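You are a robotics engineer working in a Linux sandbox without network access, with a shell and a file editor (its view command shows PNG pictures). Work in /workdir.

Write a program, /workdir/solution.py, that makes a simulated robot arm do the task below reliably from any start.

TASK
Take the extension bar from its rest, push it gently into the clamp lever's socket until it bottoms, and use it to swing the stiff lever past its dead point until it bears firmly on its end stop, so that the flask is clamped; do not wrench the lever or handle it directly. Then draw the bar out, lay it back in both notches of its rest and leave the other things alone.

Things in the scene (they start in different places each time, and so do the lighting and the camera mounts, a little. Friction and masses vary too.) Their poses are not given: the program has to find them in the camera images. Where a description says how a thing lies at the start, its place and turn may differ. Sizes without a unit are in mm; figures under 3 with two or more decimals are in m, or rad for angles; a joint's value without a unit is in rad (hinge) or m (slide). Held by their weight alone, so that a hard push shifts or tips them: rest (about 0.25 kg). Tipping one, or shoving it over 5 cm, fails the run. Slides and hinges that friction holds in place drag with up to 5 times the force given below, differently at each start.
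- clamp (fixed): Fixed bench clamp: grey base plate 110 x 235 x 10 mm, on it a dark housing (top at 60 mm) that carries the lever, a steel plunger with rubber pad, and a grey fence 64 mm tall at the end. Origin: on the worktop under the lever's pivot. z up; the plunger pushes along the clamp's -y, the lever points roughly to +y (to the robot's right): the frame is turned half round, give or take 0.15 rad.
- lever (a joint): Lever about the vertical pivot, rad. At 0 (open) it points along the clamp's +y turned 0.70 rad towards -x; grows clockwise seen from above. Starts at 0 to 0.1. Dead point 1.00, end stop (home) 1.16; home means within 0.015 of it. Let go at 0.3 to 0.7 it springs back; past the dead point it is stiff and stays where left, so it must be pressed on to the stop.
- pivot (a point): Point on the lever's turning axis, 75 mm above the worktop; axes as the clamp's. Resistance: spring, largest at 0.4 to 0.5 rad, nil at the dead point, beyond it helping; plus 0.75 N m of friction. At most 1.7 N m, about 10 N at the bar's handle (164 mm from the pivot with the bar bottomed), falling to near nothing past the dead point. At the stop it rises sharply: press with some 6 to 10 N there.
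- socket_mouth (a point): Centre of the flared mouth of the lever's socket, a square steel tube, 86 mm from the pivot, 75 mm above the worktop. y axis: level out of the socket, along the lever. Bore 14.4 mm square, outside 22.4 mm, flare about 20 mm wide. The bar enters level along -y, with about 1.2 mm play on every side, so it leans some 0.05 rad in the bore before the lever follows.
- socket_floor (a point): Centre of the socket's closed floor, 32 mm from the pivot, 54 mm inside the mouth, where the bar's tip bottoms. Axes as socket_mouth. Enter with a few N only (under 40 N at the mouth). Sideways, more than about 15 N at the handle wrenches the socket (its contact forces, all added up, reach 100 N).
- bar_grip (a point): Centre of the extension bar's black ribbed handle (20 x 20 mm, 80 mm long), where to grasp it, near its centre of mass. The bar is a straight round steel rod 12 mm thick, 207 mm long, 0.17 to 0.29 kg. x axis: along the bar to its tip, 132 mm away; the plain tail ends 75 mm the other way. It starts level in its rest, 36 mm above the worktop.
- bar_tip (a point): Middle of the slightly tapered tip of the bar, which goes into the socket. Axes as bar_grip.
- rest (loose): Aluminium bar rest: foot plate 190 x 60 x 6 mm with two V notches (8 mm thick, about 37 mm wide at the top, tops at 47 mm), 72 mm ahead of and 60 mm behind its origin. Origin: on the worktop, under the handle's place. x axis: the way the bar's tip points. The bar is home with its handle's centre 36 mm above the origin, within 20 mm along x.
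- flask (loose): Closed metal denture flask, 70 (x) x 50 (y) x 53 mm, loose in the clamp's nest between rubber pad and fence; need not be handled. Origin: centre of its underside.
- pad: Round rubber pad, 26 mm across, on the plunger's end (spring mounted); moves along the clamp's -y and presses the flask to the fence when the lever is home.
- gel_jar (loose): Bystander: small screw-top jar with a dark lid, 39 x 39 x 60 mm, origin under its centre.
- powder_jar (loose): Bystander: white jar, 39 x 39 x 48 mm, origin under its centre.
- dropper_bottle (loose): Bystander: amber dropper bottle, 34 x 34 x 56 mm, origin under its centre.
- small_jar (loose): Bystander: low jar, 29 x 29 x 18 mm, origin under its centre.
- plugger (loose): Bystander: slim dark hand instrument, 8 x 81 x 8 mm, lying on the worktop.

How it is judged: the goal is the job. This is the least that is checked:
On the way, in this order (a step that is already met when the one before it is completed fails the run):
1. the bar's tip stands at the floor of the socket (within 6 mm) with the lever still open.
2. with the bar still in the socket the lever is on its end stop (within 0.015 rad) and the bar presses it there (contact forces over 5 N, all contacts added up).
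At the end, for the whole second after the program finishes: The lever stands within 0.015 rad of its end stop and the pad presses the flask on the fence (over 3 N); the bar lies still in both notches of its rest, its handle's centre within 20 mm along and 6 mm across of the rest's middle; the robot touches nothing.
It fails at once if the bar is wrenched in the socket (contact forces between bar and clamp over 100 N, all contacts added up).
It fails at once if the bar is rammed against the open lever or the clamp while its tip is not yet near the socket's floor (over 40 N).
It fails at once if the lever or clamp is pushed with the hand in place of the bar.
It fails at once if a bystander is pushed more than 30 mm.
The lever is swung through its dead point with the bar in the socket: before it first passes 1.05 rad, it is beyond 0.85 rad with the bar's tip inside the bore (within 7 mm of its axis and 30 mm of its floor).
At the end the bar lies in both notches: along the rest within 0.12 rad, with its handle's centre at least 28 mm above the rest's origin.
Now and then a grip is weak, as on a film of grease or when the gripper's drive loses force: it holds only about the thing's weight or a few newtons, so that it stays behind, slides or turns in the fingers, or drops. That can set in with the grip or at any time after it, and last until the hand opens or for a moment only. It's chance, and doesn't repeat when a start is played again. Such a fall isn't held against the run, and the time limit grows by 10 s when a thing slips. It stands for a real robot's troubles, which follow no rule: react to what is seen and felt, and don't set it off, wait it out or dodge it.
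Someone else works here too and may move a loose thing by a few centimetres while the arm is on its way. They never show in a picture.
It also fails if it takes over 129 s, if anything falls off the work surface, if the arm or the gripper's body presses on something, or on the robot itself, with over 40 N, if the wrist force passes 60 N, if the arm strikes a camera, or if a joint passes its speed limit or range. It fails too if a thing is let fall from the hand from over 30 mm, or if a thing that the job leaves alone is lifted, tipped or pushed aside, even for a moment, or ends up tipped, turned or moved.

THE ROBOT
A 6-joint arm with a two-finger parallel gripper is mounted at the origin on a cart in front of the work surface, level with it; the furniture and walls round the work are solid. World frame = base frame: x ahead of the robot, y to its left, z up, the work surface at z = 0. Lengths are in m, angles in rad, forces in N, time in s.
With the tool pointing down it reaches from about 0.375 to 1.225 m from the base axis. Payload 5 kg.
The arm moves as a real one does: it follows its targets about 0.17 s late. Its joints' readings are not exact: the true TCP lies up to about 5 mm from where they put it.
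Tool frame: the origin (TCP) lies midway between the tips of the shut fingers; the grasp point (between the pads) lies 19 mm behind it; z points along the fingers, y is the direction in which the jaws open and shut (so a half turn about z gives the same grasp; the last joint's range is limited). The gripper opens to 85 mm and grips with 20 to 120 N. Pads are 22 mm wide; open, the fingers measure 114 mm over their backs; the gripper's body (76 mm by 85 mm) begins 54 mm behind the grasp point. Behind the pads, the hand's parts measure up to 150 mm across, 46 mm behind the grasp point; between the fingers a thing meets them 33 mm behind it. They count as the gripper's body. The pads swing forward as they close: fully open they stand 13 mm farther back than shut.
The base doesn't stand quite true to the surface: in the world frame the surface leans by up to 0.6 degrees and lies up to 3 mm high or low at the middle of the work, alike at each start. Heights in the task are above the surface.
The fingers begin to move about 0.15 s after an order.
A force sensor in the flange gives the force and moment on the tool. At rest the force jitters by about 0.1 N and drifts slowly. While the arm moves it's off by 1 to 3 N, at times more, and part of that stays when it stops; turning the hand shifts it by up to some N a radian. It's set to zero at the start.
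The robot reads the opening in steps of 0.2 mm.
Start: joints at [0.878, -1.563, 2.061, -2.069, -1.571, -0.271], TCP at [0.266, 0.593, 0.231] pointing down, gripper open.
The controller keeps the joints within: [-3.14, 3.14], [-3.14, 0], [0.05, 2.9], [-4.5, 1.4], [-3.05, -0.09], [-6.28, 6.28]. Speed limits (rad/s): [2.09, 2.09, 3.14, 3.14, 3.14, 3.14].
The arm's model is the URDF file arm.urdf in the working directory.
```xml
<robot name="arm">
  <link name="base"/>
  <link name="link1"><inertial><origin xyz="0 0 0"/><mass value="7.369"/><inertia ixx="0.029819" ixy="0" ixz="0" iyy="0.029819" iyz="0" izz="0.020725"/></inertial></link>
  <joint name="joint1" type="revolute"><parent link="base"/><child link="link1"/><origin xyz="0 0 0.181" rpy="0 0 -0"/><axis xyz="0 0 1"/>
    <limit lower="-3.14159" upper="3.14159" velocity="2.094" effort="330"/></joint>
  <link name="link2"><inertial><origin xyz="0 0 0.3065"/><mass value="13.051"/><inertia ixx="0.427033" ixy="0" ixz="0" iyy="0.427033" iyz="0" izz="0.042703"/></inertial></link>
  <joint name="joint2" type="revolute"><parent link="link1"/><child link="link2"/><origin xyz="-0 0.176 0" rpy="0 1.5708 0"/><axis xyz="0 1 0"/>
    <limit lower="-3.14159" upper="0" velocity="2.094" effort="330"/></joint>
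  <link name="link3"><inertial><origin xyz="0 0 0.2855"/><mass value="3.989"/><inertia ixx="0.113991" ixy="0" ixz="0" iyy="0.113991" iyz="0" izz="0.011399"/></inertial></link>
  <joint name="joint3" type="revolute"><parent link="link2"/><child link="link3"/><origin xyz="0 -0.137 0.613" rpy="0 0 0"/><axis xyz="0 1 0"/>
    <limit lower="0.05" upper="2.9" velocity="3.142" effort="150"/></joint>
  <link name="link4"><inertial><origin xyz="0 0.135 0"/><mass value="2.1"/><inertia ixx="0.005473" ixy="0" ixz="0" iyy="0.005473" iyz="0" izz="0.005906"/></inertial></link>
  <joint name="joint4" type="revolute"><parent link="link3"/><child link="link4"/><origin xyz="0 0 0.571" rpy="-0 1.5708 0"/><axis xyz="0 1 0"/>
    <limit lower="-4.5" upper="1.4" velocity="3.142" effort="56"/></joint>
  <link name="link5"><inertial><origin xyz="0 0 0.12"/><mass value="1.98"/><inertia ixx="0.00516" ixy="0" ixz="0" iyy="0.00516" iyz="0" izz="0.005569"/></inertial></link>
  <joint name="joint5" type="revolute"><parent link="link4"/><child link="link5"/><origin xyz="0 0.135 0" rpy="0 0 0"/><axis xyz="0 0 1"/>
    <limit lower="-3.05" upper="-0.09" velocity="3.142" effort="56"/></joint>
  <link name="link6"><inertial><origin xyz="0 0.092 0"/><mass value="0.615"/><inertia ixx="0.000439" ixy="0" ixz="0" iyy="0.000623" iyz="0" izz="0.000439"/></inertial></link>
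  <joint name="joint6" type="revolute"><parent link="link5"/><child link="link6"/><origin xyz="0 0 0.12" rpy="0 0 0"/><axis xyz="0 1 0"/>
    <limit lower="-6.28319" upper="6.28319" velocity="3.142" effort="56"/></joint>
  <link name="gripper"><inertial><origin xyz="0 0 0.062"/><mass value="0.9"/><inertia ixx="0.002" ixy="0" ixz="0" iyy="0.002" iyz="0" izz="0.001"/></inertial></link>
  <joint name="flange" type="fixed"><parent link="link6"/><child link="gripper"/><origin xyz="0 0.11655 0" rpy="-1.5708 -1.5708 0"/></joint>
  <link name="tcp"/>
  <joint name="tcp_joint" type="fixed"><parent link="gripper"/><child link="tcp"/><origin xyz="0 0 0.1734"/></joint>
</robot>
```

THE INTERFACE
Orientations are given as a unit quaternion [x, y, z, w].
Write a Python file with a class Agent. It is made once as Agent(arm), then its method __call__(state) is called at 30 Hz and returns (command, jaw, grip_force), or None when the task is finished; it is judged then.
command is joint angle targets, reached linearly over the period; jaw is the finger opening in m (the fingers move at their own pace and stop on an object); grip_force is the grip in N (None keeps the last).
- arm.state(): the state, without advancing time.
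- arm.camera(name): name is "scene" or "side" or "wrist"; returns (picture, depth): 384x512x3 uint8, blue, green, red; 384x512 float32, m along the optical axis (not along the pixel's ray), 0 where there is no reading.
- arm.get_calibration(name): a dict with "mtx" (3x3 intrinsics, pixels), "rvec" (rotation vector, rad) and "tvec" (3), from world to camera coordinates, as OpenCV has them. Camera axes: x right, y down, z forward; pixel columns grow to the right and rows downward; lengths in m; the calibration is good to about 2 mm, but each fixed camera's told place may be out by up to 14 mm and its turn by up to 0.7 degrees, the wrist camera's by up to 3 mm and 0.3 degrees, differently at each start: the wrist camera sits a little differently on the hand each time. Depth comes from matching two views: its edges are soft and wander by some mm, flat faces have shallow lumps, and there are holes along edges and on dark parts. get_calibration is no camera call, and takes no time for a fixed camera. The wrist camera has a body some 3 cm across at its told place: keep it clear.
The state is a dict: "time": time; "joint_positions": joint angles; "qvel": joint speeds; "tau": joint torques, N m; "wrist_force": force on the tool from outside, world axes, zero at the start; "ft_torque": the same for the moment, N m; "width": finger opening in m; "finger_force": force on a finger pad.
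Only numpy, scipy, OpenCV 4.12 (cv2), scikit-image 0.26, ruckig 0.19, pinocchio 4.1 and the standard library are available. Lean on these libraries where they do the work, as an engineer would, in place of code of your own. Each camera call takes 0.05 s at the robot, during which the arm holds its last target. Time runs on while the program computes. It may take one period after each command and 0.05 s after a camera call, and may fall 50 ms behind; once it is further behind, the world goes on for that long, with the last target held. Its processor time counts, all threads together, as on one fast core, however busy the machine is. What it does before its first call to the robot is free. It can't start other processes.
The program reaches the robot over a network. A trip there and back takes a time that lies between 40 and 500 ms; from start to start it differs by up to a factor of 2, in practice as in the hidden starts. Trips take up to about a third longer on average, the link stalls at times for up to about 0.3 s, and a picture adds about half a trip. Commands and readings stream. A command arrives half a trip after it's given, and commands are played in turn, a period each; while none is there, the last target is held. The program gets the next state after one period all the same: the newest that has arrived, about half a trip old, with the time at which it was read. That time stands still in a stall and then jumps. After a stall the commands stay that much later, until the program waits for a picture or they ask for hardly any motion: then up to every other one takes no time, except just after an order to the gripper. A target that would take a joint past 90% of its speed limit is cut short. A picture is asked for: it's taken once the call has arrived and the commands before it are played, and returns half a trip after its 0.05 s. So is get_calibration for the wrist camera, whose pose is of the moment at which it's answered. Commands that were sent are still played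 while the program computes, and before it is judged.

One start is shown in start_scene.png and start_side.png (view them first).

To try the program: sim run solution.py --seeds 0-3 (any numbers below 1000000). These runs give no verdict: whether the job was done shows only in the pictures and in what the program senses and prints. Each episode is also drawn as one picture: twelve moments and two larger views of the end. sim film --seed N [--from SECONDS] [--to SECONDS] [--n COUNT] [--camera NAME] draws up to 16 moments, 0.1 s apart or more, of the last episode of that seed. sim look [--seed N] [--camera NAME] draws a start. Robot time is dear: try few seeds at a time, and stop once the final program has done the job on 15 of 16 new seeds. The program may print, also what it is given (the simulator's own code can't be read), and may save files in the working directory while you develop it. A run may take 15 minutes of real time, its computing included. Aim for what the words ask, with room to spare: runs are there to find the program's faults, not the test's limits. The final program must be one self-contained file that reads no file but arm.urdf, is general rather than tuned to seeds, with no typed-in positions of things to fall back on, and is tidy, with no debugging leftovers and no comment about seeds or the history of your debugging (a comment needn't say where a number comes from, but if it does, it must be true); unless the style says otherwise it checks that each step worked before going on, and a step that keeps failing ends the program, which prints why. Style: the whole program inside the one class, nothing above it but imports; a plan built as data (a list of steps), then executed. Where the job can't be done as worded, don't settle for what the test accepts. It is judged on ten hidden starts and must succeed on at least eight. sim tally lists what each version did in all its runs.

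View /workdir/start_scene.png

View /workdir/start_side.png

```bash
cd /workdir; ls -la; sim --help; sim run --help; sim look --help; sim film --help; nproc; python3 -c "import matplotlib; print(1)"
```

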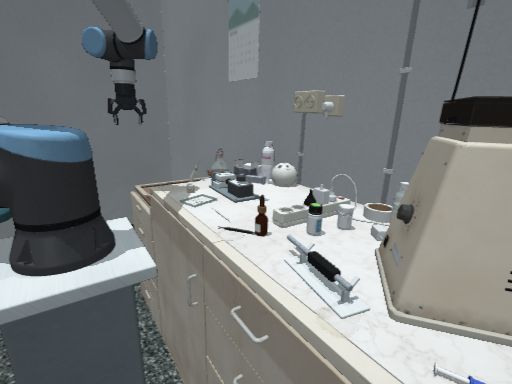

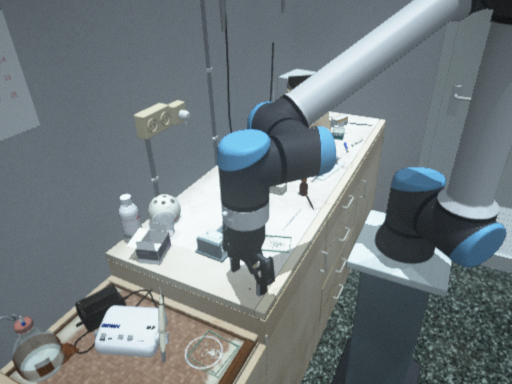

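```text
total 564
drwxr-xr-x  3 agent agent   4096 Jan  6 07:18 .
drwxr-xr-x 23 root  root    4096 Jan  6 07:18 ..
-rw-r--r--  1 agent agent   2861 Jan  1  1970 arm.urdf
drwxr-xr-x  2 agent agent   4096 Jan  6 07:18 pics
-rw-r--r--  1 agent agent 237249 Jan  1  1970 start_scene.png
-rw-r--r--  1 agent agent 320075 Jan  1  1970 start_side.png
usage: sim [-h] {run,look,film,tally} ...

positional arguments:
  {run,look,film,tally}

options:
  -h, --help            show this help message and exit
usage: sim run [-h] [--seeds SEEDS] [--film] program

positional arguments:
  program

options:
  -h, --help     show this help message and exit
  --seeds SEEDS
  --film
usage: sim look [-h] [--seed SEED] [--camera CAMERA]

options:
  -h, --help       show this help message and exit
  --seed SEED
  --camera CAMERA
usage: sim film [-h] [--seed SEED] [--from START] [--to STOP] [--n N]
                [--camera CAMERA]

options:
  -h, --help       show this help message and exit
  --seed SEED
  --from START
  --to STOP
  --n N
  --camera CAMERA
4
Traceback (most recent call last):
  File "<string>", line 1, in <module>
    import matplotlib; print(1)
    ^^^^^^^^^^^^^^^^^
ModuleNotFoundError: No module named 'matplotlib'
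```

```bash
cd /workdir; ls pics; for s in 1 2 3; do for c in scene side wrist; do sim look --seed $s --camera $c; done; done; ls pics; sim tally; python3 --version
```

```text
picture: /workdir/pics/look_1.png
picture: /workdir/pics/look_2.png
picture: /workdir/pics/look_3.png
picture: /workdir/pics/look_4.png
picture: /workdir/pics/look_5.png
picture: /workdir/pics/look_6.png
picture: /workdir/pics/look_7.png
picture: /workdir/pics/look_8.png
picture: /workdir/pics/look_9.png
look_1.png
look_2.png
look_3.png
look_4.png
look_5.png
look_6.png
look_7.png
look_8.png
look_9.png
no runs yet
Python 3.13.15
```

```bash
cd /workdir; python3 -c "
import cv2,numpy as np
I=[cv2.imread(f'pics/look_{i}.png') for i in range(1,10)]
print([i.shape for i in I])
cv2.imwrite('m.png',np.vstack([np.hstack(I[i*3:i*3+3]) for i in range(3)]))"
```

View /workdir/m.png

```text
[(384, 512, 3), (384, 512, 3), (384, 512, 3), (384, 512, 3), (384, 512, 3), (384, 512, 3), (384, 512, 3), (384, 512, 3), (384, 512, 3)]
```

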